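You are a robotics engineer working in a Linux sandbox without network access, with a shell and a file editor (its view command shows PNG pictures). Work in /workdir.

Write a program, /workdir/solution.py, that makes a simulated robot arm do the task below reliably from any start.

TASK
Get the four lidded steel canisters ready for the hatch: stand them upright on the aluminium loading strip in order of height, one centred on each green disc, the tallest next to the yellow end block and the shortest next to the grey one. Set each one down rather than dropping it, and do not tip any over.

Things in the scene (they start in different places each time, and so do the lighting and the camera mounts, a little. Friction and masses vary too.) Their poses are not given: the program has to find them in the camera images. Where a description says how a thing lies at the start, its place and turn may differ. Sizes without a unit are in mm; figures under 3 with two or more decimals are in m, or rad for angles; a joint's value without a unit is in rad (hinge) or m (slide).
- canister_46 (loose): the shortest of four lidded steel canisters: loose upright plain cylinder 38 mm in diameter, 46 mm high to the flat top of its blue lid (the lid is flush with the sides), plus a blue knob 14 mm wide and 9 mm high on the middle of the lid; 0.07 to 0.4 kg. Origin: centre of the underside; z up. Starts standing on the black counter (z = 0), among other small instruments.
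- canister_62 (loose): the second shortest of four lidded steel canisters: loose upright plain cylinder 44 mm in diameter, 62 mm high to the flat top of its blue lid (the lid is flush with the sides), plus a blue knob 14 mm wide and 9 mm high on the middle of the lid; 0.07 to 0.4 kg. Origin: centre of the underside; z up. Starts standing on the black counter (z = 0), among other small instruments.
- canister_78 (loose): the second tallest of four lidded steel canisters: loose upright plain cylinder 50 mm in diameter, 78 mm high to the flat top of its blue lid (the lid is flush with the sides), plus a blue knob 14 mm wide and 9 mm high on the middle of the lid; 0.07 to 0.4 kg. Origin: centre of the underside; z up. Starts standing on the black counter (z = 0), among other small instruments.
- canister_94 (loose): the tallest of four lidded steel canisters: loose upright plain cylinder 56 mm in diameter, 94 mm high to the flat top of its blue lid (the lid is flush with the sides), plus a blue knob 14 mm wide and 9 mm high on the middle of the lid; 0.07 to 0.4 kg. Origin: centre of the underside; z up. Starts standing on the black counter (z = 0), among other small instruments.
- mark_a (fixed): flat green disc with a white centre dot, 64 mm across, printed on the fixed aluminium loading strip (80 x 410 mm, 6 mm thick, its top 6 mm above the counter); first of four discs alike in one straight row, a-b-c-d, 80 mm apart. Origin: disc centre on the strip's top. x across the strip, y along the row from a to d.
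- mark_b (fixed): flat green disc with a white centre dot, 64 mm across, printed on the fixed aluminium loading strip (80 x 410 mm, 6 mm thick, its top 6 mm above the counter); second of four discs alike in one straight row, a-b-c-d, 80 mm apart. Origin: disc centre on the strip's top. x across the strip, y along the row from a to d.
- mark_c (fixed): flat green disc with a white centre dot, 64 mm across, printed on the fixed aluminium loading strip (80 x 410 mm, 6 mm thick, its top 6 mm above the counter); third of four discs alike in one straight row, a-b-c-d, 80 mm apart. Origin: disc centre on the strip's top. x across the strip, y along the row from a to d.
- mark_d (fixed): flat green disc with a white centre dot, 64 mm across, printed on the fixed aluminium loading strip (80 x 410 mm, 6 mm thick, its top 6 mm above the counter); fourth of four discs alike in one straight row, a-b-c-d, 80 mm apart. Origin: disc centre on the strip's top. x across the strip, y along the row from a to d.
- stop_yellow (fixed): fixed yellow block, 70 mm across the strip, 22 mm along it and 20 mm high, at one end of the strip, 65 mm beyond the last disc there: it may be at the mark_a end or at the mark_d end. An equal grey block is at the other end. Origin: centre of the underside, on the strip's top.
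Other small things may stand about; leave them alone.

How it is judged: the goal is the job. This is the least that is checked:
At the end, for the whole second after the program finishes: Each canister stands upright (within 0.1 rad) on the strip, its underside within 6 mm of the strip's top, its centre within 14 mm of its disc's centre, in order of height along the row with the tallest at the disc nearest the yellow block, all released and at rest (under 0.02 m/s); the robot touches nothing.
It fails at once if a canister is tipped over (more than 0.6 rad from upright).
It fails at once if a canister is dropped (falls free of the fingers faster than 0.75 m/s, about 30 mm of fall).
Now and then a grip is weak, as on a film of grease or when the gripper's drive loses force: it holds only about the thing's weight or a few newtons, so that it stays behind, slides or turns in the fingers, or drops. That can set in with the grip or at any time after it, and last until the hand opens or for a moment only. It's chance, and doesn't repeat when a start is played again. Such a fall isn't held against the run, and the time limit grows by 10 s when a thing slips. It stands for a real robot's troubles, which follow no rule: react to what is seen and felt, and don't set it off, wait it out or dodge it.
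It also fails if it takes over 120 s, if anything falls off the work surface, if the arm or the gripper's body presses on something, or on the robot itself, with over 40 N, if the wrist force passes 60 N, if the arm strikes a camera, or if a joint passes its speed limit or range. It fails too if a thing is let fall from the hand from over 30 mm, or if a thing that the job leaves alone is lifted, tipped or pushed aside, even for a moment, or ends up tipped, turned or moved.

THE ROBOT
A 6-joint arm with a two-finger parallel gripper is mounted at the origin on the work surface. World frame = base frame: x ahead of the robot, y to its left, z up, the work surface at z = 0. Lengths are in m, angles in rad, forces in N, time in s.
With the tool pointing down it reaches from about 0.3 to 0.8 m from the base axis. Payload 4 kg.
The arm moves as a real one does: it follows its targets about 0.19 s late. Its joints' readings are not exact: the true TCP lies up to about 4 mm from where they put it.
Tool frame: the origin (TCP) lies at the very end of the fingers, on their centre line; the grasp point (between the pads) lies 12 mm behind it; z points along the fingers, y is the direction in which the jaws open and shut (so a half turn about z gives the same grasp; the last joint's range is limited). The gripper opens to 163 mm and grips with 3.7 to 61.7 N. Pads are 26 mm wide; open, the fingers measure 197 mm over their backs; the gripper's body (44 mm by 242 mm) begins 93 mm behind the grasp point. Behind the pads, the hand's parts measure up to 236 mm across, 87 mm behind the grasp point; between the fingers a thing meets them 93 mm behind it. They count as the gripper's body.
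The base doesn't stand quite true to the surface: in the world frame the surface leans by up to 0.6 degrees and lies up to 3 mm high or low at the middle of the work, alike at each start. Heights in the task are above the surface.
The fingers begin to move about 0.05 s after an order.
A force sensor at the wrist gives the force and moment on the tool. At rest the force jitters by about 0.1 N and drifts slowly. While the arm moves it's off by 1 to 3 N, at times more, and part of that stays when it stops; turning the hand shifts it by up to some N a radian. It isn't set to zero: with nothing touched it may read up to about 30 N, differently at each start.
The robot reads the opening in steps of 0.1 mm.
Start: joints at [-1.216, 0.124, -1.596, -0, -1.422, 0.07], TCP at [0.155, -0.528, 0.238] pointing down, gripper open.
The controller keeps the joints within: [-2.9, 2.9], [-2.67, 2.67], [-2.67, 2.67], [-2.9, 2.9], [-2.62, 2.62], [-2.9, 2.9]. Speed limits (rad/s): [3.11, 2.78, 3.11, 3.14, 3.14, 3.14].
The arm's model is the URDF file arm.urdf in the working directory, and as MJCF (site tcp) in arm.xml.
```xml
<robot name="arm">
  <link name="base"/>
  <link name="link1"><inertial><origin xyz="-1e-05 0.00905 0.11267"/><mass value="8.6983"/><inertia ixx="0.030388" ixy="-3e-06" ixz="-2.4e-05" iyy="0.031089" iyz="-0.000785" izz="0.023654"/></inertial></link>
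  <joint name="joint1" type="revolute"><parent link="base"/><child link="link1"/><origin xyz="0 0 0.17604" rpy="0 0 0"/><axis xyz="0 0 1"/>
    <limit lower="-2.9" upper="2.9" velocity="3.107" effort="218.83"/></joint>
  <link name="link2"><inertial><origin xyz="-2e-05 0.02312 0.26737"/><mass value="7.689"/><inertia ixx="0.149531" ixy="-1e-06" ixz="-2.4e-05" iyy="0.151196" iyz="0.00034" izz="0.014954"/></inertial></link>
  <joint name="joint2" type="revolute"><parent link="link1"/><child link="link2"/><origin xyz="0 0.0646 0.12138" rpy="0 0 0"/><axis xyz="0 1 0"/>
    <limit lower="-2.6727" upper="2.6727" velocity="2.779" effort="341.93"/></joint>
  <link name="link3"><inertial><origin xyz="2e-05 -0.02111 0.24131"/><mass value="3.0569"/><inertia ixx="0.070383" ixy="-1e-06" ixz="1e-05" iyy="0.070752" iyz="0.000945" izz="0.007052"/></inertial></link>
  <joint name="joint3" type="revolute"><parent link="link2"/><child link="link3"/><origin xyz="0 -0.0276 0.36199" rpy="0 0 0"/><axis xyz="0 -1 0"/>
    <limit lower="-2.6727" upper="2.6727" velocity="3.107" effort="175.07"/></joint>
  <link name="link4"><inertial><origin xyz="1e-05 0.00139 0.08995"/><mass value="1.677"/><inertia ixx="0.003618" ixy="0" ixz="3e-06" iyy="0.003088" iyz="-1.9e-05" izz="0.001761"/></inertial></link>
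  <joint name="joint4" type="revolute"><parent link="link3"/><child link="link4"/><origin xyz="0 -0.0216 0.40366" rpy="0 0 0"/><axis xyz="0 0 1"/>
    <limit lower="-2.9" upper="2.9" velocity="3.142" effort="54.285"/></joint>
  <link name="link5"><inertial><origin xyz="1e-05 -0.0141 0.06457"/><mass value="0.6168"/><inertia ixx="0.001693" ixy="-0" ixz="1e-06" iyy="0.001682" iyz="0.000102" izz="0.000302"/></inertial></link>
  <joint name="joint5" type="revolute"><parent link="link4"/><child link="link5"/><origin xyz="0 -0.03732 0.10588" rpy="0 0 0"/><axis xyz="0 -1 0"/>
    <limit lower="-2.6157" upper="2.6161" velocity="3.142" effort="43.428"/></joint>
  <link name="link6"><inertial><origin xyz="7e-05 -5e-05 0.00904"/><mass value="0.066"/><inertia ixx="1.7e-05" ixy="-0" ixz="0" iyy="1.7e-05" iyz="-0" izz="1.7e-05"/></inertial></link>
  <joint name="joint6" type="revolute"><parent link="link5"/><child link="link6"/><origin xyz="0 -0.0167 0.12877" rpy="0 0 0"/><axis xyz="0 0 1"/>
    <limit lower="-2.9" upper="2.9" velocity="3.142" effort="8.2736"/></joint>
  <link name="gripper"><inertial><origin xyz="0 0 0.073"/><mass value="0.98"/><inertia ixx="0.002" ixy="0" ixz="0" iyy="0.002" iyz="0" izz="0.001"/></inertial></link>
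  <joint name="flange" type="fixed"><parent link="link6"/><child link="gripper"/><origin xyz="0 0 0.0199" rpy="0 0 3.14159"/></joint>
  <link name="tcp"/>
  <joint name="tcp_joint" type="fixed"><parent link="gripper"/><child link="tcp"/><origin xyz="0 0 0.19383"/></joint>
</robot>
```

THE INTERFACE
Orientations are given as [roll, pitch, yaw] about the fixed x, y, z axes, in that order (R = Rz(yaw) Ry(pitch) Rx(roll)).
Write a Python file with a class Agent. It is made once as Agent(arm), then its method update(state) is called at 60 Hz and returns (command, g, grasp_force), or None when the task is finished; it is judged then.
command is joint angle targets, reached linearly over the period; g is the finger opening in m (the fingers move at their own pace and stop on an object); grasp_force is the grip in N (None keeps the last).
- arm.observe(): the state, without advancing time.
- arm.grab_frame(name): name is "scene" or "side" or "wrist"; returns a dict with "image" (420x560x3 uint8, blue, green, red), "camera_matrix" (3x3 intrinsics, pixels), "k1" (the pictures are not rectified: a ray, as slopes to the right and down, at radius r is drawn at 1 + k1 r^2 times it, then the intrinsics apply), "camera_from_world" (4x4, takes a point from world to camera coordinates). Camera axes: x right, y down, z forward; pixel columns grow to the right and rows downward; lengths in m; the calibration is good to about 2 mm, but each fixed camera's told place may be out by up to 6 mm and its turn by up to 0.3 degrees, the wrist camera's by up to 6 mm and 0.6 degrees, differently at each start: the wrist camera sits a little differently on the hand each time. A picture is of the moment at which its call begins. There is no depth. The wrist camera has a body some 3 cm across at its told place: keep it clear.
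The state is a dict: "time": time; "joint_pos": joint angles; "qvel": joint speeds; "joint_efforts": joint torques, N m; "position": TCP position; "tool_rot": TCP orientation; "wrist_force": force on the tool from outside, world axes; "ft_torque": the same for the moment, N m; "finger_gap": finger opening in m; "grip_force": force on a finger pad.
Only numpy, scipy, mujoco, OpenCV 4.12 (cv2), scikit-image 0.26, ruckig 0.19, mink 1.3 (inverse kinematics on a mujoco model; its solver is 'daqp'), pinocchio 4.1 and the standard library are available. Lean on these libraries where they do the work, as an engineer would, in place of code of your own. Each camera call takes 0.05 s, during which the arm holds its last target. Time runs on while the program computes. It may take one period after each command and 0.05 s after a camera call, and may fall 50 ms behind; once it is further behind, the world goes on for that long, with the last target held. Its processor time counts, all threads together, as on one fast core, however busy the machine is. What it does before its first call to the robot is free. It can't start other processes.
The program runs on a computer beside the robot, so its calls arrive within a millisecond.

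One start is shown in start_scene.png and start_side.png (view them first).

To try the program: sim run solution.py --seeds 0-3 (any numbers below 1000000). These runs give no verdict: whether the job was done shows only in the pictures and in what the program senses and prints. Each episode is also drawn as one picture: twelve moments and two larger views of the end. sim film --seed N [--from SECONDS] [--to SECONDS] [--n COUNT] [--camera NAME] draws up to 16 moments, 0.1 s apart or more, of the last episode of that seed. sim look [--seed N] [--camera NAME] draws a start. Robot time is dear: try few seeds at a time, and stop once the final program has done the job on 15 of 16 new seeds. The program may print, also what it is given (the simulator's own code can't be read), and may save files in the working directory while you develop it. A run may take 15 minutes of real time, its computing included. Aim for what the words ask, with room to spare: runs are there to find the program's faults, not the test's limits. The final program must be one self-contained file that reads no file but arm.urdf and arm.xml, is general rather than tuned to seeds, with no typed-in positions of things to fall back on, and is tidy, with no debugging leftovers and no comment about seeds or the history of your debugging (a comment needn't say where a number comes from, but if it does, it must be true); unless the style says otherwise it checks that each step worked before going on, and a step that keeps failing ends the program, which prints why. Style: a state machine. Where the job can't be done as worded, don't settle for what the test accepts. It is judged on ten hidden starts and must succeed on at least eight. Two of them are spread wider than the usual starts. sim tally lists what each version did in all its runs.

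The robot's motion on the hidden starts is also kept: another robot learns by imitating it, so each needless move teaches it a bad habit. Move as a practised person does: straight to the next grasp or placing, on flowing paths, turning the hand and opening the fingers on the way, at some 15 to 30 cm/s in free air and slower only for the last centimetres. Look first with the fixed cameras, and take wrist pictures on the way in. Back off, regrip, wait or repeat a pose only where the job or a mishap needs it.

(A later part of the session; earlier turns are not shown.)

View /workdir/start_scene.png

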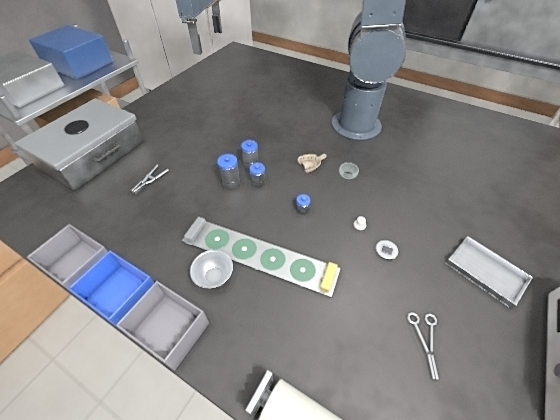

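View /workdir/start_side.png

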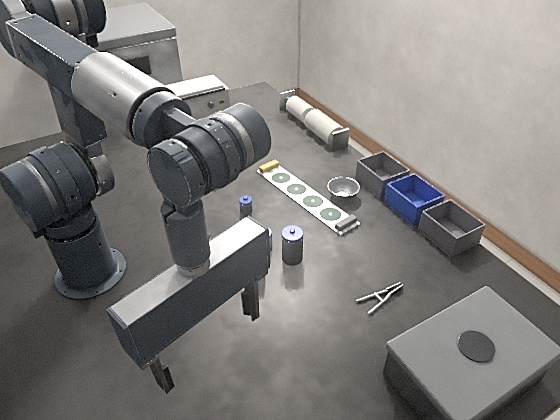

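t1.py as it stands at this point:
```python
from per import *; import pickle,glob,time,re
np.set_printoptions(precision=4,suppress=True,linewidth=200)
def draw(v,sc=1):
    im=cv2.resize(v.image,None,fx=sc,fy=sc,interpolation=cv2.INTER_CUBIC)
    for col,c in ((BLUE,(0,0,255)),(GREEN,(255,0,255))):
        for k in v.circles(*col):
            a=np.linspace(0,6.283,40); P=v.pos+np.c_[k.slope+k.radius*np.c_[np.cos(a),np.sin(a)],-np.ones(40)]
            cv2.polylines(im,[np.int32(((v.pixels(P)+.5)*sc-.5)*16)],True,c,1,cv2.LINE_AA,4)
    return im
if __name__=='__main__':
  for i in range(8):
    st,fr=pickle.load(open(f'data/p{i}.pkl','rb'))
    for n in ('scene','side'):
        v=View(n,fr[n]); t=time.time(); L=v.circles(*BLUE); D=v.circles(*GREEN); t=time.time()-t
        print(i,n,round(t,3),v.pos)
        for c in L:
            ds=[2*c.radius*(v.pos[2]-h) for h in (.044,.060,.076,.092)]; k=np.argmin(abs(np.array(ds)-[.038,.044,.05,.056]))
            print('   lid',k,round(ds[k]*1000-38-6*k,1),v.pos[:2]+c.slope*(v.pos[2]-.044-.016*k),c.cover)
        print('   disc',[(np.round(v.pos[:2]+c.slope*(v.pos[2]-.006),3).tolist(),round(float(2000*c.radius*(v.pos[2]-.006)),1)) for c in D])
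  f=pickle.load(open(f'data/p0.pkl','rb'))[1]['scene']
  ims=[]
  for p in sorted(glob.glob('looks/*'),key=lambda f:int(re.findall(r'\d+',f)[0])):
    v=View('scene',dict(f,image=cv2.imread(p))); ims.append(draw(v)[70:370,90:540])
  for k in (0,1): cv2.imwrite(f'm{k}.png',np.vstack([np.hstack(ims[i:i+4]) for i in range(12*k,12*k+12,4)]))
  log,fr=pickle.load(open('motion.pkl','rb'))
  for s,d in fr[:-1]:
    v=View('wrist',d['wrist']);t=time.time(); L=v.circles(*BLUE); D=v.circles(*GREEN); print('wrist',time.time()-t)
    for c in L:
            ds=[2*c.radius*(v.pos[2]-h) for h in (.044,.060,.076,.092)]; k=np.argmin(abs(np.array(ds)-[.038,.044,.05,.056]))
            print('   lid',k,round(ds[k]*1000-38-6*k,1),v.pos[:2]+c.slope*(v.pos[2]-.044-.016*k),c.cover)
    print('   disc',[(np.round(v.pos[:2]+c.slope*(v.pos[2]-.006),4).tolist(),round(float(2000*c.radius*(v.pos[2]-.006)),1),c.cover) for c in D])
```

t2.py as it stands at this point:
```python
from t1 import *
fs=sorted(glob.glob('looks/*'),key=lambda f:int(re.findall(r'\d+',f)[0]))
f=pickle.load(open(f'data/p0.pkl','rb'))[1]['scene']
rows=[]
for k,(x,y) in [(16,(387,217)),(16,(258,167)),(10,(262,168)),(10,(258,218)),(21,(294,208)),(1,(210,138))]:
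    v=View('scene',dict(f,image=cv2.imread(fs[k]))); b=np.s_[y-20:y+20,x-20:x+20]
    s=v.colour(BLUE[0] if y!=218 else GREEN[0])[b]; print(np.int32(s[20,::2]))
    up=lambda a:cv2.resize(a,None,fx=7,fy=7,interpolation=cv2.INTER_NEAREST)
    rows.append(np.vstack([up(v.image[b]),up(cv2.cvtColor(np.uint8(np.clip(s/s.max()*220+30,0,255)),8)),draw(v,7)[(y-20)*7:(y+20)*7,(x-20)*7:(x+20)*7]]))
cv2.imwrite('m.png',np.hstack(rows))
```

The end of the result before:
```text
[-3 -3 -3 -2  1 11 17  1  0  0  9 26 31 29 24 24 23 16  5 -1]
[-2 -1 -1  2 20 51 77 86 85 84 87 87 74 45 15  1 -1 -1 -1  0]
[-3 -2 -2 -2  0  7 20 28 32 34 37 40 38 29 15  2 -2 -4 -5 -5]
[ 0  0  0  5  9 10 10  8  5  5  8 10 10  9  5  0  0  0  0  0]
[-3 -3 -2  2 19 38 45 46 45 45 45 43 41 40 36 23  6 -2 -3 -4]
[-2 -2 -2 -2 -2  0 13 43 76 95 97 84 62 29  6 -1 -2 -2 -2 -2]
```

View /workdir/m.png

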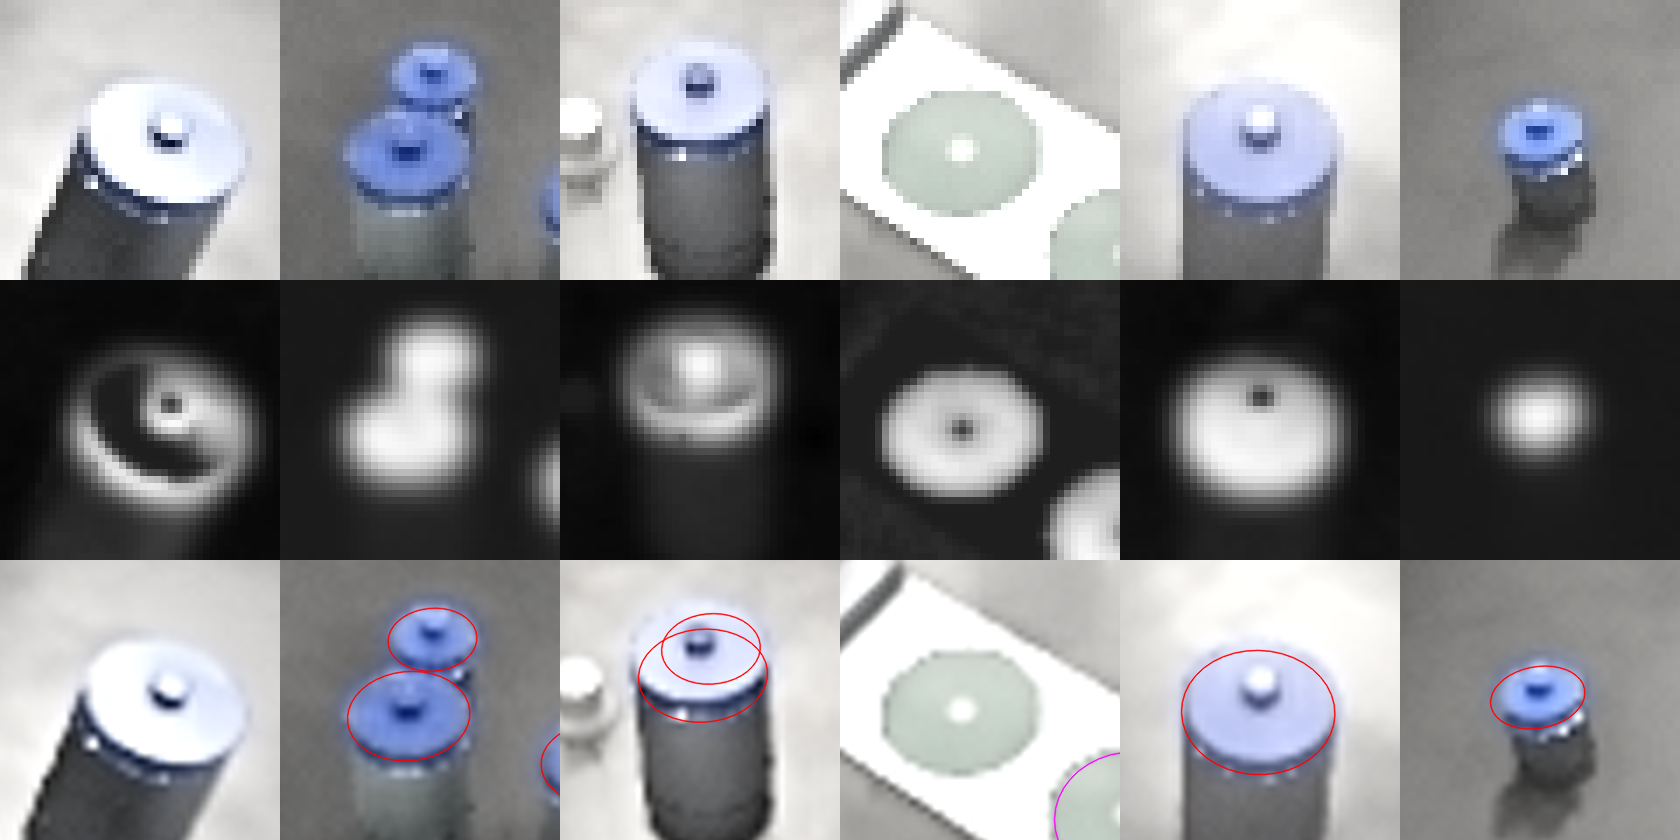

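```bash
cd /workdir; cat > solution.py <<'E'
"""Stand four lidded canisters on the discs of the loading strip, in order of height.

The blue lids and the green discs are level circles of known size.  They are fitted in each
picture and fused in a Kalman filter, which also estimates the cameras' mounting errors and
the counter's lean.  A state machine (Agent) moves the hand along splines whose ends follow
that estimate.  Lengths are in m; a pose is (x, y, z, yaw) of the TCP, pointing down.
"""
import functools
import itertools
from collections import Counter, deque, namedtuple

import cv2
import mink
import mujoco
import numpy as np
import ruckig
from scipy.interpolate import BSpline
from scipy.ndimage import uniform_filter1d
from scipy.optimize import linear_sum_assignment
from scipy.spatial.transform import Rotation
from skimage.measure import find_contours

# Canisters, shortest first; canister k belongs on the k-th disc from the grey block.
CANS = range(4)
HEIGHT = np.array([0.046, 0.062, 0.078, 0.094])
RADIUS = np.array([0.019, 0.022, 0.025, 0.028])
GRIP_HEIGHT = np.array([0.022, 0.030, 0.036, 0.042])  # fingertips above the underside
KNOB = 0.009
LID_DEPTH = 0.0025  # middle of the lid's blue side below its top
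LID_LEVEL = HEIGHT - LID_DEPTH

# Strip.
STRIP_TOP = 0.006
STRIP_HALF = np.array([0.205, 0.040])
DISC_RADIUS = 0.032
DISC_ALONG = 0.080 * (np.arange(4) - 1.5)
BLOCK_ALONG, BLOCK_TOP = 0.185, 0.026

# Hand.
FINGER_HALF = np.array([0.014, 0.0085])
BODY_HALF, BODY_ABOVE_TIPS = np.array([0.022, 0.121]), 0.099
JAW_ROOM = 0.008  # between each open pad and the canister
GRIP_FORCE = 20.0
WRIST_TURN_LIMIT = 2.7
REACH = (0.25, 0.85)

# Motion.
DT = 1 / 60
PICTURE_TICKS = 3
SPEED, ACCELERATION, TURN_SPEED = 0.27, 0.8, 1.3
CREEP_SPEED, CREEP_ABOVE, CREEP_BELOW = 0.015, 0.004, 0.012
CLUTTER_TOP = 0.045  # the small instruments are taken to be lower than this
MARGIN = 0.012
TOUCH_FORCE, BUMP_FORCE = 3.0, 12.0

PLACED_WITHIN = 0.008
MAX_TRIES = 5

# Channel weights (blue, green, red); thresholds from vivid to washed out by glare;
# half thickness of the coloured part as a share of its radius.
Paint = namedtuple("Paint", "weights floors rim")
BLUE = Paint((1.0, -0.5, -0.5), (28, 14, 6), 0.11)
GREEN = Paint((-0.5, 1.0, -0.5), (10, 4), 0.0)
YELLOW_WEIGHTS = (-1.0, 0.5, 0.5)

# A level circle as seen on the plane 1 m below the camera; cover is the share of its
# outline that was seen and pixel the size of a pixel on that plane.
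Circle = namedtuple("Circle", "centre radius cover pixel")


def heading(angle):
    return np.stack([np.cos(angle), np.sin(angle)], axis=-1)


def norm(vectors):
    return np.linalg.norm(vectors, axis=-1)


def name_of(k):
    return f"canister_{HEIGHT[k] * 1000:.0f}"


def opening_for(k):
    return 2 * (RADIUS[k] + JAW_ROOM)


# ---------------------------------------------------------------------------- vision

def fit_circles(points, normals, pixel, rim):
    """Circles through outline points with outward normals: RANSAC, then a robust refit."""
    rng = np.random.default_rng(0)
    origin = points.mean(0)
    points = (points - origin) / pixel
    found = []
    while len(points) >= 18 and len(found) < 3:
        triples = points[np.argpartition(rng.random((60, len(points))), 3)[:, :3]]
        system = np.concatenate([2 * triples, np.ones((60, 3, 1))], axis=2) + 1e-9 * np.eye(3)
        centres = np.linalg.solve(system, (triples ** 2).sum(2, keepdims=True))[:, :2, 0]
        radii = norm(triples[:, 0] - centres)[:, None]
        bands = 0.7 + 0.012 * radii
        spokes = points - centres[:, None]
        facing = (spokes * normals).sum(2) > 0.7 * radii
        near = np.maximum(1 - ((norm(spokes) - radii) / bands) ** 2, 0)
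        votes = (near * facing * (radii > 4) * (radii < 130)).sum(1)
        best = votes.argmax()
        if votes[best] < 8:
            break
        centre, radius, band = centres[best], radii[best, 0], bands[best, 0]
        for _ in range(5):
            distance = norm(points - centre)
            outward = (points - centre) / distance[:, None]
            # Seen at a slant, the lid's side stretches the outline along the line of sight.
            stretch = 1 + rim * np.abs(outward @ (origin + centre * pixel))
            miss = distance - radius * stretch
            weight = np.maximum(1 - (miss / (1.5 * band)) ** 2, 0) * ((outward * normals).sum(1) > 0.6)
            step = np.linalg.lstsq(np.c_[outward, stretch] * weight[:, None], miss * weight, rcond=None)[0]
            centre, radius = centre + step[:2], radius + step[2]
        seen = outward[weight > 0.3]
        cover = len(np.unique(np.floor(np.arctan2(seen[:, 1], seen[:, 0]) * 10 / np.pi))) / 20
        if cover < 0.5 or radius < 4:
            break
        found.append(Circle(origin + centre * pixel, radius * pixel, cover, pixel))
        points, normals = points[miss > 2 * band], normals[miss > 2 * band]
    return found


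class View:
    """One picture with its camera's told calibration."""

    def __init__(self, name, frame):
        self.name = name
        self.image = frame["image"].astype(np.float32)
        self.matrix = np.asarray(frame["camera_matrix"], float)
        self.distortion = np.array([frame["k1"], 0.0, 0.0, 0.0])
        pose = np.linalg.inv(frame["camera_from_world"])
        self.rot, self.pos = pose[:3, :3], pose[:3, 3]
        sample = self.image[::8, ::8].reshape(-1, 3) + 1
        self.tint = np.median(sample / sample.mean(1, keepdims=True), axis=0)

    def slopes(self, pixels):
        """Where the pixels' rays meet the level plane 1 m below the camera."""
        pixels = np.asarray(pixels, float).reshape(-1, 1, 2)
        flat = cv2.undistortPoints(pixels, self.matrix, self.distortion)[:, 0]
        rays = np.c_[flat, np.ones(len(flat))] @ self.rot.T
        return rays[:, :2] / np.maximum(-rays[:, 2:], 1e-3)

    def on_level(self, slopes, z):
        return self.pos[:2] + slopes * (self.pos[2] - z)

    def pixels(self, points):
        local = (np.reshape(points, (-1, 3)) - self.pos) @ self.rot
        return cv2.projectPoints(local, np.zeros(3), np.zeros(3), self.matrix, self.distortion)[0][:, 0]

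    def colour(self, weights):
        """A white-balanced colour difference, zero for greys."""
        mixed = cv2.transform(self.image, (weights / self.tint)[None])
        return cv2.GaussianBlur(mixed, (0, 0), 0.7)

    def circles(self, paint):
        """The level circles of one colour, the most complete first."""
        score = self.colour(paint.weights)
        found = []
        for floor in paint.floors:
            count, labels, stats, _ = cv2.connectedComponentsWithStats((score > floor).astype(np.uint8))
            for label in np.flatnonzero((stats[:, 4] > 40) & (stats[:, 2:4].max(1) < 300)):
                x, y, w, h, _ = stats[label]
                x0, y0 = max(x - 3, 0), max(y - 3, 0)
                box = np.s_[y0:y + h + 3, x0:x + w + 3]
                blob = labels[box] == label
                level = np.percentile(score[box][blob], 70) / 2
                if floor != paint.floors[0] and level > 3 * floor:
                    continue
                if floor == paint.floors[-1]:
                    level = floor
                if level >= floor:
                    patch = score[box] * cv2.dilate(blob.astype(np.uint8), np.ones((5, 5)))
                    found += self._outline_circles(patch, level, (x0, y0), paint.rim)
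        kept = []
        for circle in sorted(found, key=lambda c: -c.cover):
            if all(norm(circle.centre - c.centre) > 0.8 * max(circle.radius, c.radius) for c in kept):
                kept.append(circle)
        return kept

    def _outline_circles(self, patch, level, corner, rim):
        lines = [line[:, ::-1] + corner for line in find_contours(patch, level) if len(line) > 15]
        if not lines:
            return []
        probe = self.slopes(np.vstack(lines).mean(0) + [[0, 0], [1, 0], [0, 1]])
        if norm(probe[0]) > 2.2:
            return []
        lines = [self.slopes(line) for line in lines]
        along = np.vstack([line[4:] - line[:-4] for line in lines])
        normals = along[:, ::-1] * [1, -1] / (norm(along)[:, None] + 1e-12)
        points = np.vstack([line[2:-2] for line in lines])
        stride = 1 + len(points) // 250
        pixel = np.sqrt(abs(np.linalg.det(probe[1:] - probe[0])))
        return fit_circles(points[::stride], normals[::stride], pixel, rim)


def find_strip(views):
    """(x, y, direction towards the yellow block) of the strip, or None."""
    discs = [view.on_level(c.centre, STRIP_TOP) for view in views for c in view.circles(GREEN)
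             if abs(c.radius * (view.pos[2] - STRIP_TOP) / DISC_RADIUS - 1) < 0.15]
    yellows = [view.colour(YELLOW_WEIGHTS) for view in views]
    best, best_score = None, 0.0
    for (a, b), (i, j) in itertools.product(itertools.permutations(discs, 2), itertools.combinations(CANS, 2)):
        if abs(norm(b - a) - (DISC_ALONG[j] - DISC_ALONG[i])) > 0.006:
            continue
        along = (b - a) / norm(b - a)
        middle = a - DISC_ALONG[i] * along
        misses = norm(np.array(discs) - (middle + DISC_ALONG[:, None] * along)[:, None]).min(1)
        block = middle + BLOCK_ALONG * along + np.outer([-0.02, 0, 0.02], [-along[1], along[0]])
        block = np.c_[block, np.full(3, BLOCK_TOP)]
        yellow = max(cv2.remap(image, view.pixels(block)[None].astype(np.float32), None, cv2.INTER_LINEAR).mean()
                     for view, image in zip(views, yellows))
        score = np.maximum(1 - (misses / 0.02) ** 2, 0).sum() + min(yellow / 50, 1.5)
        if yellow > 10 and score > best_score:
            best, best_score = np.r_[middle, np.arctan2(along[1], along[0])], score
    return best


# ------------------------------------------------------------------------ estimation

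class World:
    """Extended Kalman filter over the cameras' errors, the counter, the strip and the lids.

    A standing canister's entry is (x, y, underside above the counter); a held one's is
    its lid's place in the tool frame.  Models take states with any leading axes.
    """

    CAMERA = {"scene": slice(0, 6), "side": slice(6, 12), "wrist": slice(12, 18)}
    COUNTER, STRIP = slice(18, 21), slice(21, 24)
    CAN = [slice(24 + 3 * k, 27 + 3 * k) for k in CANS]
    GATE = 20.0

    def __init__(self):
        fixed, wrist = [0.005] * 3 + [0.004] * 3, [0.004] * 3 + [0.007] * 3
        self.x = np.zeros(36)
        self.cov = np.diag(np.r_[fixed, fixed, wrist, 0.003, 0.007, 0.007, np.ones(15)] ** 2)
        self.tcp, self.tool = np.zeros(3), np.eye(3)
        self.known = set()
        self.held = None
        self.clutter = np.empty((0, 2))

    def counter(self, xy, x=None):
        """Height of the counter at xy."""
        plane = (self.x if x is None else x)[..., self.COUNTER]
        return plane[..., 0] + (plane[..., 1:] * (xy - [0.5, 0.0])).sum(-1)

    def disc(self, k, x=None):
        strip = (self.x if x is None else x)[..., self.STRIP]
        xy = strip[..., :2] + DISC_ALONG[k] * heading(strip[..., 2])
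        return np.concatenate([xy, self.counter(xy, x)[..., None] + STRIP_TOP], axis=-1)

    def lid(self, k, x=None):
        can = (self.x if x is None else x)[..., self.CAN[k]]
        if k == self.held:
            return self.tcp + can @ self.tool.T
        return can + (self.counter(can[..., :2], x)[..., None] + LID_LEVEL[k]) * [0, 0, 1]

    def underside(self, k):
        return self.lid(k) - [0, 0, LID_LEVEL[k]]

    def on_strip(self, xy, border=0.0):
        *middle, angle = self.x[self.STRIP]
        local = (xy - middle) @ heading(angle + np.array([0, np.pi / 2])).T
        return (np.abs(local) < STRIP_HALF + border).all(-1)

    def off_disc(self, k):
        return norm(self.lid(k)[:2] - self.disc(k)[:2])

    def placed(self, k):
        return k in self.known and k != self.held and self.off_disc(k) < PLACED_WITHIN

    def standing(self):
        return {k: self.underside(k) for k in self.known if k != self.held}

    def reset(self, part, value, sigma):
        self.x[part] = value
        self.cov[part, :] = self.cov[:, part] = 0
        self.loosen(part, sigma)

    def loosen(self, part, sigma):
        self.cov[part, part] += np.diag(np.square(sigma))

    def grasp(self, k):
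        """Move k into the tool frame; the jaws centre it along their own direction."""
        self._replace(self.CAN[k], lambda x: (self.lid(k, x) - self.tcp) @ self.tool * [1, 0, 1])
        self.loosen(self.CAN[k], [0.0007, 0.0005, 0.0005])
        self.held = k

    def let_go(self):
        k = self.held
        self._replace(self.CAN[k], lambda x: self.lid(k, x) * [1, 1, 0] + [0, 0, STRIP_TOP])
        self.loosen(self.CAN[k], [0.002, 0.002, 0.0005])
        self.held = None

    def lose(self, k):
        self.known.discard(k)
        if k == self.held:
            self.held = None

    def _linearise(self, model):
        values = model(self.x + np.vstack([np.zeros(len(self.x)), 1e-6 * np.eye(len(self.x))]))
        return values[0], (values[1:] - values[0]).T / 1e-6

    def _replace(self, part, model):
        change = np.eye(len(self.x))
        self.x[part], change[part] = self._linearise(model)
        self.cov = change @ self.cov @ change.T

    def _expect(self, view, place, radius):
        """Centre and radius of the Circle that the view should show, and their Jacobian."""
        def model(x):
            error = x[:, self.CAMERA[view.name]]
            ray = place(x) - view.pos - error[:, :3] @ view.rot.T
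            ray = ray - np.cross(error[:, 3:] @ view.rot.T, ray)
            return np.c_[ray[:, :2], np.full(len(x), radius)] / -ray[:, 2:]
        return self._linearise(model)

    def _innovation(self, circle, expected, jacobian):
        sigma = np.hypot(0.5 * circle.pixel, np.array([0.025, 0.025, 0.008]) * circle.radius) / circle.cover ** 2
        spread = jacobian @ self.cov @ jacobian.T + np.diag(sigma ** 2)
        return np.r_[circle.centre, circle.radius] - expected, np.linalg.inv(spread)

    def _fuse(self, view, circles, place, radius):
        """Update from the circle that fits the thing, if any, and take it off the list."""
        if not circles:
            return False
        expected, jacobian = self._expect(view, place, radius)
        options = [self._innovation(c, expected, jacobian) for c in circles]
        surprise = [miss @ weight @ miss for miss, weight in options]
        best = int(np.argmin(surprise))
        if surprise[best] > self.GATE:
            return False
        miss, weight = options[best]
        gain = self.cov @ jacobian.T @ weight
        self.x += gain @ miss
        self.cov -= gain @ jacobian @ self.cov
        self.cov = (self.cov + self.cov.T) / 2
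        del circles[best]
        return True

    def _fuse_lid(self, view, circles, k):
        return self._fuse(view, circles, functools.partial(self.lid, k), RADIUS[k])

    def observe(self, view):
        """Take in a picture; returns the canisters seen in it."""
        discs, lids = view.circles(GREEN), view.circles(BLUE)
        # The joints' reading errors change with the pose, so older sightings count for less.
        self.loosen(self.STRIP, [0.0003, 0.0003, 0.0005])
        for k in self.standing():
            self.loosen(self.CAN[k], [0.0004, 0.0004, 0.0002])
        for k in CANS:
            self._fuse(view, discs, functools.partial(self.disc, k), DISC_RADIUS)
        seen = {k for k in self.known if self._fuse_lid(view, lids, k)}
        if view.name == "wrist" and self.held not in seen | {None} and lids:
            before = self.cov.copy()
            self.loosen(self.CAN[self.held], [0.005, 0.0, 0.012])
            if self._fuse_lid(view, lids, self.held):
                seen.add(self.held)
            else:
                self.cov = before
        return seen | self._identify(view, lids, seen)

    def _identify(self, view, lids, seen):
        """Match unexplained lids to canisters by size.  Only the wrist overrules the map."""
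        close_up = view.name == "wrist"
        wanted = [k for k in CANS if k not in (seen | {self.held} if close_up else self.known)]
        lids = [c for c in lids if c.cover >= (0.75 if close_up else 0.6)]
        if not wanted or not lids:
            return set()
        tolerance = 0.06 if close_up else 0.16
        costs, places = np.ones((len(wanted), len(lids))), {}
        for (row, k), (column, circle) in itertools.product(enumerate(wanted), enumerate(lids)):
            base = STRIP_TOP * self.on_strip(view.on_level(circle.centre, LID_LEVEL[k]))
            xy = view.on_level(circle.centre, base + LID_LEVEL[k])
            misfit = (circle.radius * (view.pos[2] - base - LID_LEVEL[k]) / RADIUS[k] - 1) / tolerance
            taken = any(norm(self.lid(j)[:2] - xy) < 0.04 for j in (seen if close_up else self.known))
            if REACH[0] < norm(xy) < REACH[1] and not taken:
                costs[row, column] = min(misfit ** 2, 1)
                places[row, column] = np.r_[xy, base]
        found = set()
        for row, column in zip(*linear_sum_assignment(costs)):
            if costs[row, column] < 1:
                k, place = wanted[row], places[row, column]
                self.known -= {j for j, spot in self.standing().items() if norm(spot[:2] - place[:2]) < 0.035}
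                self.reset(self.CAN[k], place, [0.03, 0.03, 0.0005])
                if self._fuse_lid(view, [lids[column]], k):
                    self.known.add(k)
                    found.add(k)
                else:
                    self.known.discard(k)
        return found

    def map_clutter(self, view):
        """Sharp edges that belong to neither a canister nor the strip mark other things."""
        grey = cv2.GaussianBlur(view.image.mean(2).astype(np.uint8), (0, 0), 1.0)
        edges = cv2.Canny(grey, 50, 110)
        ring = heading(np.linspace(0, 2 * np.pi, 16))
        for k, spot in self.standing().items():
            rim = spot[:2] + (RADIUS[k] + 0.012) * ring
            hull = np.vstack([np.c_[rim, np.full(len(rim), z)] for z in (0, HEIGHT[k])])
            cv2.fillConvexPoly(edges, cv2.convexHull(view.pixels(hull).astype(np.int32)), 0)
        points = view.on_level(view.slopes(np.argwhere(edges)[::2, ::-1]), 0.012)
        self.clutter = points[(norm(points) < REACH[1]) & ~self.on_strip(points, 0.015)]


# -------------------------------------------------------------------------- planning

def box_distance(poses, point, half, sideways=0.0):
    """Level distance from point to a pair of boxes at +-sideways along the jaws."""
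    offset, forward = point - poses[..., :2], heading(poses[..., 3])
    x = np.abs((offset * forward).sum(-1))
    y = np.abs(np.abs(offset[..., 0] * forward[..., 1] - offset[..., 1] * forward[..., 0]) - sideways)
    return np.hypot(np.maximum(x - half[0], 0), np.maximum(y - half[1], 0))


def finger_distance(poses, point, gap):
    return box_distance(poses, point, FINGER_HALF, gap / 2 + FINGER_HALF[1])


def clearance(poses, gap, k, spot, held=None):
    """Room between the hand, with what it holds, and canister k standing at spot."""
    above = poses[..., 2] - (spot[2] + HEIGHT[k] + KNOB)
    room = np.minimum(np.maximum(finger_distance(poses, spot[:2], gap) - RADIUS[k], above),
                      np.maximum(box_distance(poses, spot[:2], BODY_HALF) - RADIUS[k], above + BODY_ABOVE_TIPS))
    if held is not None:
        beside = norm(poses[..., :2] - spot[:2]) - RADIUS[k] - RADIUS[held]
        room = np.minimum(room, np.maximum(beside, above - GRIP_HEIGHT[held]))
    return room


def choose_yaw(world, k, spot, others, near):
    """The hand's yaw for canister k at spot with room for the fingers, and its cost in m."""
    yaws = near + np.radians(np.arange(-180, 181, 5))
    yaws = yaws[np.abs(np.arctan2(spot[1], spot[0]) - yaws) < WRIST_TURN_LIMIT]
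    poses = np.c_[np.tile(spot + [0, 0, GRIP_HEIGHT[k]], (len(yaws), 1)), yaws]
    # Along the row the fingers pass the neighbours best and the wrist camera sees the discs.
    cost = 0.05 * np.abs(yaws - near) + 0.04 * np.sin(yaws - world.x[world.STRIP][2]) ** 2
    for j, other in others.items():
        cost += 1000 * np.maximum(0.022 - clearance(poses, opening_for(k), j, other), 0) ** 2
    clutter = world.clutter[norm(world.clutter - spot[:2]) < 0.08]
    if len(clutter) and GRIP_HEIGHT[k] < CLUTTER_TOP:
        room = finger_distance(poses[:, None], clutter, opening_for(k)).min(1)
        cost += 8 * (CLUTTER_TOP - GRIP_HEIGHT[k]) / CLUTTER_TOP * np.maximum(0.025 - room, 0)
    return yaws[cost.argmin()], cost.min()


def choose_next(world, pose, todo):
    """The first canister of the order with the least travel, crowding and lifting over."""
    spots, discs = world.standing(), [world.disc(k) for k in CANS]

    @functools.cache
    def handling(k, moved):
        others = {j: discs[j] if j in moved else spot for j, spot in spots.items() if j != k}
        line = np.linspace(spots[k][:2], discs[k][:2], 20)
        in_way = max((RADIUS[k] + RADIUS[j] + 2 * MARGIN - norm(line - spot[:2]).min()
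                      for j, spot in others.items()), default=0)
        return choose_yaw(world, k, spots[k], others, pose[3])[1] + 2.5 * max(in_way, 0)

    def cost(order):
        starts = [pose] + [discs[k] for k in order]
        return sum(norm(starts[i][:2] - spots[k][:2]) + handling(k, frozenset(order[:i]))
                   for i, k in enumerate(order))

    return min(itertools.permutations(todo), key=cost)[0]


SPLINE = BSpline.design_matrix(np.linspace(0, 1, 61), np.r_[0, 0, 0, np.linspace(0, 1, 5), 1, 1, 1], 3).toarray()


def plan_path(world, start, goal, gap):
    """The shortest of a family of arches, upright at both ends, that clears everything."""
    held = world.held
    hanging = 0.0 if held is None else GRIP_HEIGHT[held]
    chord = goal - start
    sideways = np.array([-chord[1], chord[0], 0, 0]) / max(norm(chord[:2]), 0.03)
    rises = np.array([0.0, 0.03, 0.05, 0.07, 0.09, 0.115, 0.14, 0.17])
    bows = np.array([0, 0.04, -0.04, 0.08, -0.08, 0.13, -0.13])
    rise, fall, bow = (a.reshape(-1, 1) for a in np.meshgrid(rises, rises[2:], bows))
    up, same = np.array([0, 0, 1, 0]), np.ones_like(bow)
    first, last = start + rise * up, goal + fall * up
    knots = np.stack([same * start, start + 0.6 * rise * up, first, (first + last) / 2 + bow * sideways,
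                      last, goal + 0.6 * fall * up, same * goal], axis=1)
    paths = SPLINE @ knots
    poses = paths[:, 1:-1:2]

    # Near the counter, and around a canister, the hand keeps to the two upright lines.
    astray = [norm(poses[..., :2] - end[:2]) + 0.03 * np.abs(poses[..., 3] - end[3]) for end in (start, goal)]
    lowest = poses[..., 2] - hanging - world.counter(poses[..., :2])
    fault = np.minimum(np.minimum(*astray) - 0.008, CLUTTER_TOP + MARGIN - lowest)
    fault = np.maximum(fault, min(0.33, norm(start[:2]), norm(goal[:2])) - norm(poses[..., :2]))
    for k, spot in world.standing().items():
        at_ends = clearance(np.array([start, goal]), gap, k, spot, held).min()
        fault = np.maximum(fault, min(MARGIN, at_ends - 0.002) - clearance(poses, gap, k, spot, held))
        if held is None and norm(spot[:2] - goal[:2]) < 0.01:
            fault = np.maximum(fault, np.minimum(astray[1] - 0.005, spot[2] + HEIGHT[k] + MARGIN - poses[..., 2]))
    steps = np.diff(paths[..., :3], axis=1)
    cost = norm(steps).sum(1) + 0.5 * np.abs(steps[..., 2]).sum(1) + 50 * np.maximum(fault, 0).max(1)
    return paths[cost.argmin()]


def time_path(path, creep):
    """One pose per tick along the path, slowing for bends and for the last centimetres."""
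    if creep:
        path = np.vstack([path, path[-1] - np.outer(np.linspace(0.1, 1, 10), [0, 0, CREEP_BELOW, 0])])
    scaled = path * [1, 1, 1, SPEED / TURN_SPEED]
    travelled = np.r_[0, np.cumsum(norm(np.diff(scaled, axis=0)) + 1e-9)]
    s, ds = np.linspace(0, travelled[-1], 300, retstep=True)

    def at(distances, values):
        return np.column_stack([np.interp(distances, travelled, column) for column in values.T])

    tangent = np.gradient(scaled, travelled, axis=0)
    bend = np.interp(s, travelled, norm(np.gradient(tangent, travelled, axis=0)))
    left = s[-1] - s - (CREEP_ABOVE + CREEP_BELOW) * creep
    closing = (CREEP_SPEED if creep else 0.04) + 5.0 * np.maximum(left, 0)
    limit = np.minimum(np.minimum(SPEED, closing), np.sqrt(ACCELERATION / (bend + 1e-6))) ** 2
    limit[[0, -1]] = 0
    gain = 2 * ACCELERATION * s
    limit = np.minimum.accumulate(limit - gain) + gain
    speed = np.sqrt(np.maximum(np.minimum.accumulate((limit + gain)[::-1])[::-1] - gain, 1e-8))
    times = np.r_[0, np.cumsum(2 * ds / (speed[1:] + speed[:-1]))]
    poses = at(np.interp(np.arange(-2 * DT, times[-1] + 5 * DT, DT), times, s), path)
    return uniform_filter1d(poses, 7, axis=0, mode="nearest")


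class Move:
    """A timed path whose far end can be shifted smoothly while it is being followed."""

    def __init__(self, path, creep=False):
        self.goal = path[-1, :3]
        self.poses = time_path(path, creep)
        progress = np.r_[0, np.cumsum(norm(np.diff(self.poses[:, :3], axis=0)))]
        self.share = np.clip((progress / max(progress[-1], 1e-6) - 0.15) / 0.45, 0, 1)
        self.tick = 0.0
        self.shift = np.zeros(3)
        self.blender, self.blend, self.blended = ruckig.Ruckig(3, DT), ruckig.InputParameter(3), ruckig.OutputParameter(3)
        self.blend.max_velocity, self.blend.max_acceleration, self.blend.max_jerk = [0.06] * 3, [0.4] * 3, [4.0] * 3

    def aim(self, goal):
        self.shift = goal - self.goal

    def time_left(self):
        return (len(self.poses) - 1 - self.tick) * DT

    def advance(self, ticks):
        self.tick = min(self.tick + ticks, len(self.poses) - 1)
        index = min(int(self.tick), len(self.poses) - 2)
        self.blend.target_position = np.round(self.shift * self.share[index], 5).tolist()
        self.blender.update(self.blend, self.blended)
        self.blended.pass_to_input(self.blend)
        pose = self.poses[index] + (self.tick - index) * (self.poses[index + 1] - self.poses[index])
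        return pose + np.r_[self.blended.new_position, 0]


class Kinematics:
    """Joint targets that follow a pose from tick to tick."""

    def __init__(self):
        self.configuration = mink.Configuration(mujoco.MjModel.from_xml_path("arm.xml"))
        self.task = mink.FrameTask("tcp", "site", position_cost=1.0, orientation_cost=0.3)

    def solve(self, pose):
        rotation = mink.SO3.from_rpy_radians(np.pi, 0.0, pose[3])
        self.task.set_target(mink.SE3.from_rotation_and_translation(rotation, pose[:3]))
        for _ in range(2):
            step = mink.solve_ik(self.configuration, [self.task], 1.0, "daqp", damping=1e-5)
            self.configuration.integrate_inplace(step, 1.0)
        return self.configuration.q.copy()


# --------------------------------------------------------------------- state machine

class GiveUp(Exception):
    """The job can't go on; the message says why."""


class Agent:
    """survey -> choose -> reach -> grip -> carry -> release -> choose ... -> finish.

    A canister that is lost or not where it should be leads to search, and on to choose.
    Each state is a generator that yields once per control tick and returns the next state.
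    """

    def __init__(self, arm):
        cv2.setNumThreads(1)
        self.arm = arm
        self.kinematics = Kinematics()
        self.world = World()
        self.state = self.pose = self.gap = self.move = self.can = None
        self.forces = deque(maxlen=18)
        self.last_look = 0.0
        self.tries = Counter()
        self.machine = self.run()

    def update(self, state):
        self.sense(state)
        self.forces.append(state["wrist_force"])
        if not next(self.machine, False):
            return None
        return self.kinematics.solve(self.pose), self.gap, GRIP_FORCE

    def run(self):
        self.kinematics.configuration.update(self.state["joint_pos"])
        self.pose = np.r_[self.state["position"], self.state["tool_rot"][2]]
        self.gap = self.state["finger_gap"]
        step = self.survey
        try:
            while step:
                step = yield from step()
        except GiveUp as reason:
            print(f"Giving up: {reason}")

    # Sensing and moving.

    def sense(self, state):
        self.state = state
        self.world.tcp = np.asarray(state["position"])
        self.world.tool = Rotation.from_euler("xyz", state["tool_rot"]).as_matrix()

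    def picture(self, camera):
        self.sense(self.arm.observe())
        self.last_look = self.state["time"]
        return View(camera, self.arm.grab_frame(camera))

    def look(self, camera="wrist"):
        return self.world.observe(self.picture(camera))

    def force_change(self):
        """The wrist force now, less what it was a moment ago."""
        forces = np.array(self.forces)
        return forces[-2:].mean(0) - np.median(forces[:9], axis=0)

    def note(self, text):
        print(f"{self.state['time']:5.1f} s  {text}")

    def count_try(self, what):
        self.tries[what] += 1
        if self.tries[what] > MAX_TRIES:
            raise GiveUp(f"could not {what} in {MAX_TRIES} tries")

    def wait(self, seconds, until=lambda: False):
        end = self.state["time"] + seconds
        while self.state["time"] < end and not until():
            yield True

    def step(self, ticks=1.0):
        self.pose = self.move.advance(ticks)
        yield True

    def step_and_look(self):
        """A wrist picture on the move: the target leads into the pause and out of it."""
        yield from self.step(1 + PICTURE_TICKS / 2)
        seen = self.look()
        yield from self.step(1 + PICTURE_TICKS / 2)
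        return seen

    def look_due(self, period):
        return self.state["time"] - self.last_look > period

    def brake(self):
        for rate in np.linspace(0.9, 0, 10):
            yield from self.step(rate)

    def hold_here(self):
        self.pose = np.r_[self.world.tcp, self.pose[3]]

    def arrived(self):
        return norm(self.world.tcp - self.pose[:3]) < 0.003

    def go_straight(self, target):
        self.move = Move(np.linspace(self.pose, np.r_[target, self.pose[3]], 20))
        while self.move.time_left() > 0:
            yield from self.step()
        yield from self.wait(0.5, self.arrived)

    def rise(self):
        """Straight up until the fingertips are above every canister."""
        height = self.world.counter(self.pose[:2]) + STRIP_TOP + HEIGHT[-1] + KNOB + MARGIN
        if self.pose[2] < height - 0.005:
            yield from self.go_straight(np.r_[self.pose[:2], height])

    def holding(self):
        return abs(self.state["finger_gap"] - 2 * RADIUS[self.can]) < 0.003

    # States.

    def survey(self):
        """Find the strip, the canisters and the clutter with the fixed cameras."""
        self.count_try("find the strip")
        views = [self.picture("scene"), self.picture("side")]
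        strip = find_strip(views)
        if strip is None:
            yield from self.wait(0.2)
            return self.survey
        self.world.reset(World.STRIP, strip, [0.02, 0.02, 0.1])
        for view in views:
            self.world.observe(view)
        self.world.map_clutter(views[0])
        return self.choose

    def choose(self):
        world = self.world
        todo = [k for k in world.known if not world.placed(k)]
        if not todo:
            return self.finish if len(world.known) == len(CANS) else self.search
        self.can = choose_next(world, self.pose, todo)
        yield True
        return self.reach

    def reach(self):
        """Bring the open fingers down around the canister, looking on the way in."""
        world, k = self.world, self.can
        self.count_try(f"move {name_of(k)}")
        others = world.standing()
        spot = others.pop(k)
        yaw, _ = choose_yaw(world, k, spot, others, self.pose[3])
        tips = np.array([0, 0, GRIP_HEIGHT[k]])
        start = self.pose
        self.move = Move(plan_path(world, start, np.r_[spot + tips, yaw], opening_for(k)))
        sighted = False
        while self.move.time_left() > 0:
            away = norm(world.tcp[:2] - spot[:2])
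            if away < 0.01 or norm(world.tcp[:2] - start[:2]) > 0.04:
                self.gap = opening_for(k)
            if away < 0.15 and self.move.time_left() > 0.25 and self.look_due(0.45 if sighted else 0.25):
                sighted |= k in (yield from self.step_and_look())
                if k not in world.known or norm(world.underside(k) - spot) > 0.025:
                    self.note(f"{name_of(k)} is not where it was expected")
                    yield from self.brake()
                    return self.choose
                self.move.aim(world.underside(k) + tips)
            else:
                yield from self.step()
            if self.force_change()[2] > BUMP_FORCE:
                self.note(f"the fingers met something on the way to {name_of(k)}")
                self.hold_here()
                world.lose(k)
                return self.search
            if not sighted and away < 0.03 and self.pose[2] < spot[2] + HEIGHT[k] + KNOB + MARGIN:
                self.note(f"the wrist camera has not seen {name_of(k)}")
                yield from self.brake()
                world.lose(k)
                return self.search
        end = self.state["time"] + 0.6
        while not self.arrived() and self.state["time"] < end:
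            yield from self.step()
        return self.grip

    def grip(self):
        k = self.can
        self.gap = 2 * RADIUS[k] - 0.02
        yield from self.wait(1.0, lambda: self.holding() and self.state["grip_force"] > 0.6 * GRIP_FORCE)
        if not self.holding():
            self.note(f"the fingers closed to {self.state['finger_gap'] * 1000:.0f} mm on {name_of(k)}")
            return self.recover
        self.world.grasp(k)
        self.look()
        return self.carry

    def set_down_point(self):
        """Where the TCP must be for the held canister to stand on its disc."""
        return self.world.disc(self.can) + self.world.tcp - self.world.underside(self.can)

    def carry(self):
        """Take the canister to its disc and lower it until the strip is felt."""
        world, k = self.world, self.can
        yaw, _ = choose_yaw(world, k, world.disc(k), world.standing(), self.pose[3])
        path = plan_path(world, self.pose, np.r_[self.set_down_point(), yaw], 2 * RADIUS[k])
        self.move = Move(path, creep=True)
        while self.move.time_left() > 0:
            goal = self.set_down_point()
            height, away = world.tcp[2] - goal[2], norm(world.tcp[:2] - goal[:2])
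            if not self.holding():
                self.note(f"{name_of(k)} has slipped out of the fingers")
                yield from self.brake()
                return self.recover
            if away < 0.006 and self.force_change()[2] > (TOUCH_FORCE if height < 0.01 else BUMP_FORCE):
                self.hold_here()
                return self.release
            if (height > 0.02 or away > 0.02) and self.look_due(0.4):
                yield from self.step_and_look()
                self.move.aim(self.move.goal + self.move.shift + self.correction())
            else:
                yield from self.step()
        self.note(f"the strip was not felt under {name_of(k)}")
        return self.release

    def correction(self):
        yaw = self.move.poses[-1, 3]
        offset = Rotation.from_euler("xyz", [np.pi, 0, yaw]).apply(self.world.x[World.CAN[self.can]])
        return self.world.disc(self.can) + [0, 0, LID_LEVEL[self.can]] - offset - self.move.goal - self.move.shift

    def release(self):
        world, k = self.world, self.can
        world.let_go()
        self.gap = opening_for(k)
        yield from self.wait(1.0, lambda: self.state["finger_gap"] > self.gap - JAW_ROOM)
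        if k not in self.look():
            self.note(f"{name_of(k)} is not seen where it was set down")
            world.lose(k)
            return self.search
        self.note(f"{name_of(k)} stands {world.off_disc(k) * 1000:.1f} mm from its disc's centre")
        return self.choose

    def recover(self):
        self.gap = opening_for(self.can)
        self.world.lose(self.can)
        yield from self.wait(0.4)
        return self.search

    def search(self):
        """Look for the missing canisters, first from here and then from higher up."""
        world = self.world
        missing = set(CANS) - world.known
        self.count_try("find " + " and ".join(map(name_of, sorted(missing))))
        for camera in ("wrist", "scene", "side"):
            self.look(camera)
            if missing <= world.known:
                return self.choose
        yield from self.go_straight(self.pose[:3] + [0, 0, 0.06])
        return self.search

    def finish(self):
        """Lift the hand clear and check the row once more."""
        yield from self.rise()
        seen = self.look() | self.look("scene")
        if not all(self.world.placed(k) for k in CANS):
            return self.choose
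        self.note(f"all four canisters stand on their discs {seen} {[round(self.world.off_disc(k)*1000,1) for k in CANS]}")
        return None
E
cat > t3.py <<'E'
from solution import *; import pickle,glob,time,re
np.set_printoptions(precision=4,suppress=True,linewidth=200)
def draw(v,sc=1):
    im=cv2.resize(np.uint8(v.image),None,fx=sc,fy=sc,interpolation=cv2.INTER_CUBIC)
    for col,c in ((BLUE,(0,0,255)),(GREEN,(255,0,255))):
        for k in v.circles(col):
            a=np.linspace(0,6.283,40); P=v.pos+np.c_[k.centre+k.radius*np.c_[np.cos(a),np.sin(a)],-np.ones(40)]
            cv2.polylines(im,[np.int32(((v.pixels(P)+.5)*sc-.5)*16)],True,c,1,cv2.LINE_AA,4)
    return im
if __name__=='__main__':
  ims=[]
  for i in range(8):
    st,fr=pickle.load(open(f'data/p{i}.pkl','rb'))
    t=time.time();vs=[View(n,fr[n]) for n in ('scene','side')]; w=World(); s=find_strip(vs); t1=time.time()-t
    w.reset(World.STRIP,s,[.02,.02,.1]); seen=[w.observe(v) for v in vs]; w.map_clutter(vs[0]); t2=time.time()-t
    pose=np.r_[st['position'],st['tool_rot'][2]]; k=choose_next(w,pose,list(w.known)); t3=time.time()-t
    p=plan_path(w,pose,np.r_[w.underside(k)+[0,0,.03],-1.5],opening_for(k)); m=Move(p); t4=time.time()-t
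    print(i,s,seen,np.round([t1,t2,t3,t4],3),k,m.time_left())
    for v in vs: print('   ',[[round(float(2000*(c.radius*(v.pos[2]-LID_LEVEL[k])-RADIUS[k])),1) for c in v.circles(BLUE) if norm(v.on_level(c.centre,LID_LEVEL[k])-w.lid(k)[:2])<.03] for k in CANS])
    im=draw(vs[0])
    for p in vs[0].pixels(np.c_[w.clutter,np.full(len(w.clutter),.012)]): cv2.circle(im,np.int32(p+.5),0,(0,255,255))
    ims.append(im[70:370,90:540])
  f=pickle.load(open(f'data/p0.pkl','rb'))[1]['scene']
  fs=sorted(glob.glob('looks/*'),key=lambda f:int(re.findall(r'\d+',f)[0]))
  for k in (1,10,16,21): ims.append(draw(View('scene',dict(f,image=cv2.imread(fs[k]))))[70:370,90:540])
  cv2.imwrite(f'm.png',np.vstack([np.hstack(ims[i:i+4]) for i in range(0,12,4)]))
E
python t3.py
```

View /workdir/m.png

```text
Traceback (most recent call last):
  File "/workdir/t3.py", line 16, in <module>
    pose=np.r_[st['position'],st['tool_rot'][2]]; k=choose_next(w,pose,list(w.known)); t3=time.time()-t
                                                    ~~~~~~~~~~~^^^^^^^^^^^^^^^^^^^^^^
  File "/workdir/solution.py", line 467, in choose_next
    return min(itertools.permutations(todo), key=cost)[0]
           ~~~~~~~~~~~~~~~~~~~~~~~~~~~~~~~~~~~~~~~~~~~^^^
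IndexError: tuple index out of range
```

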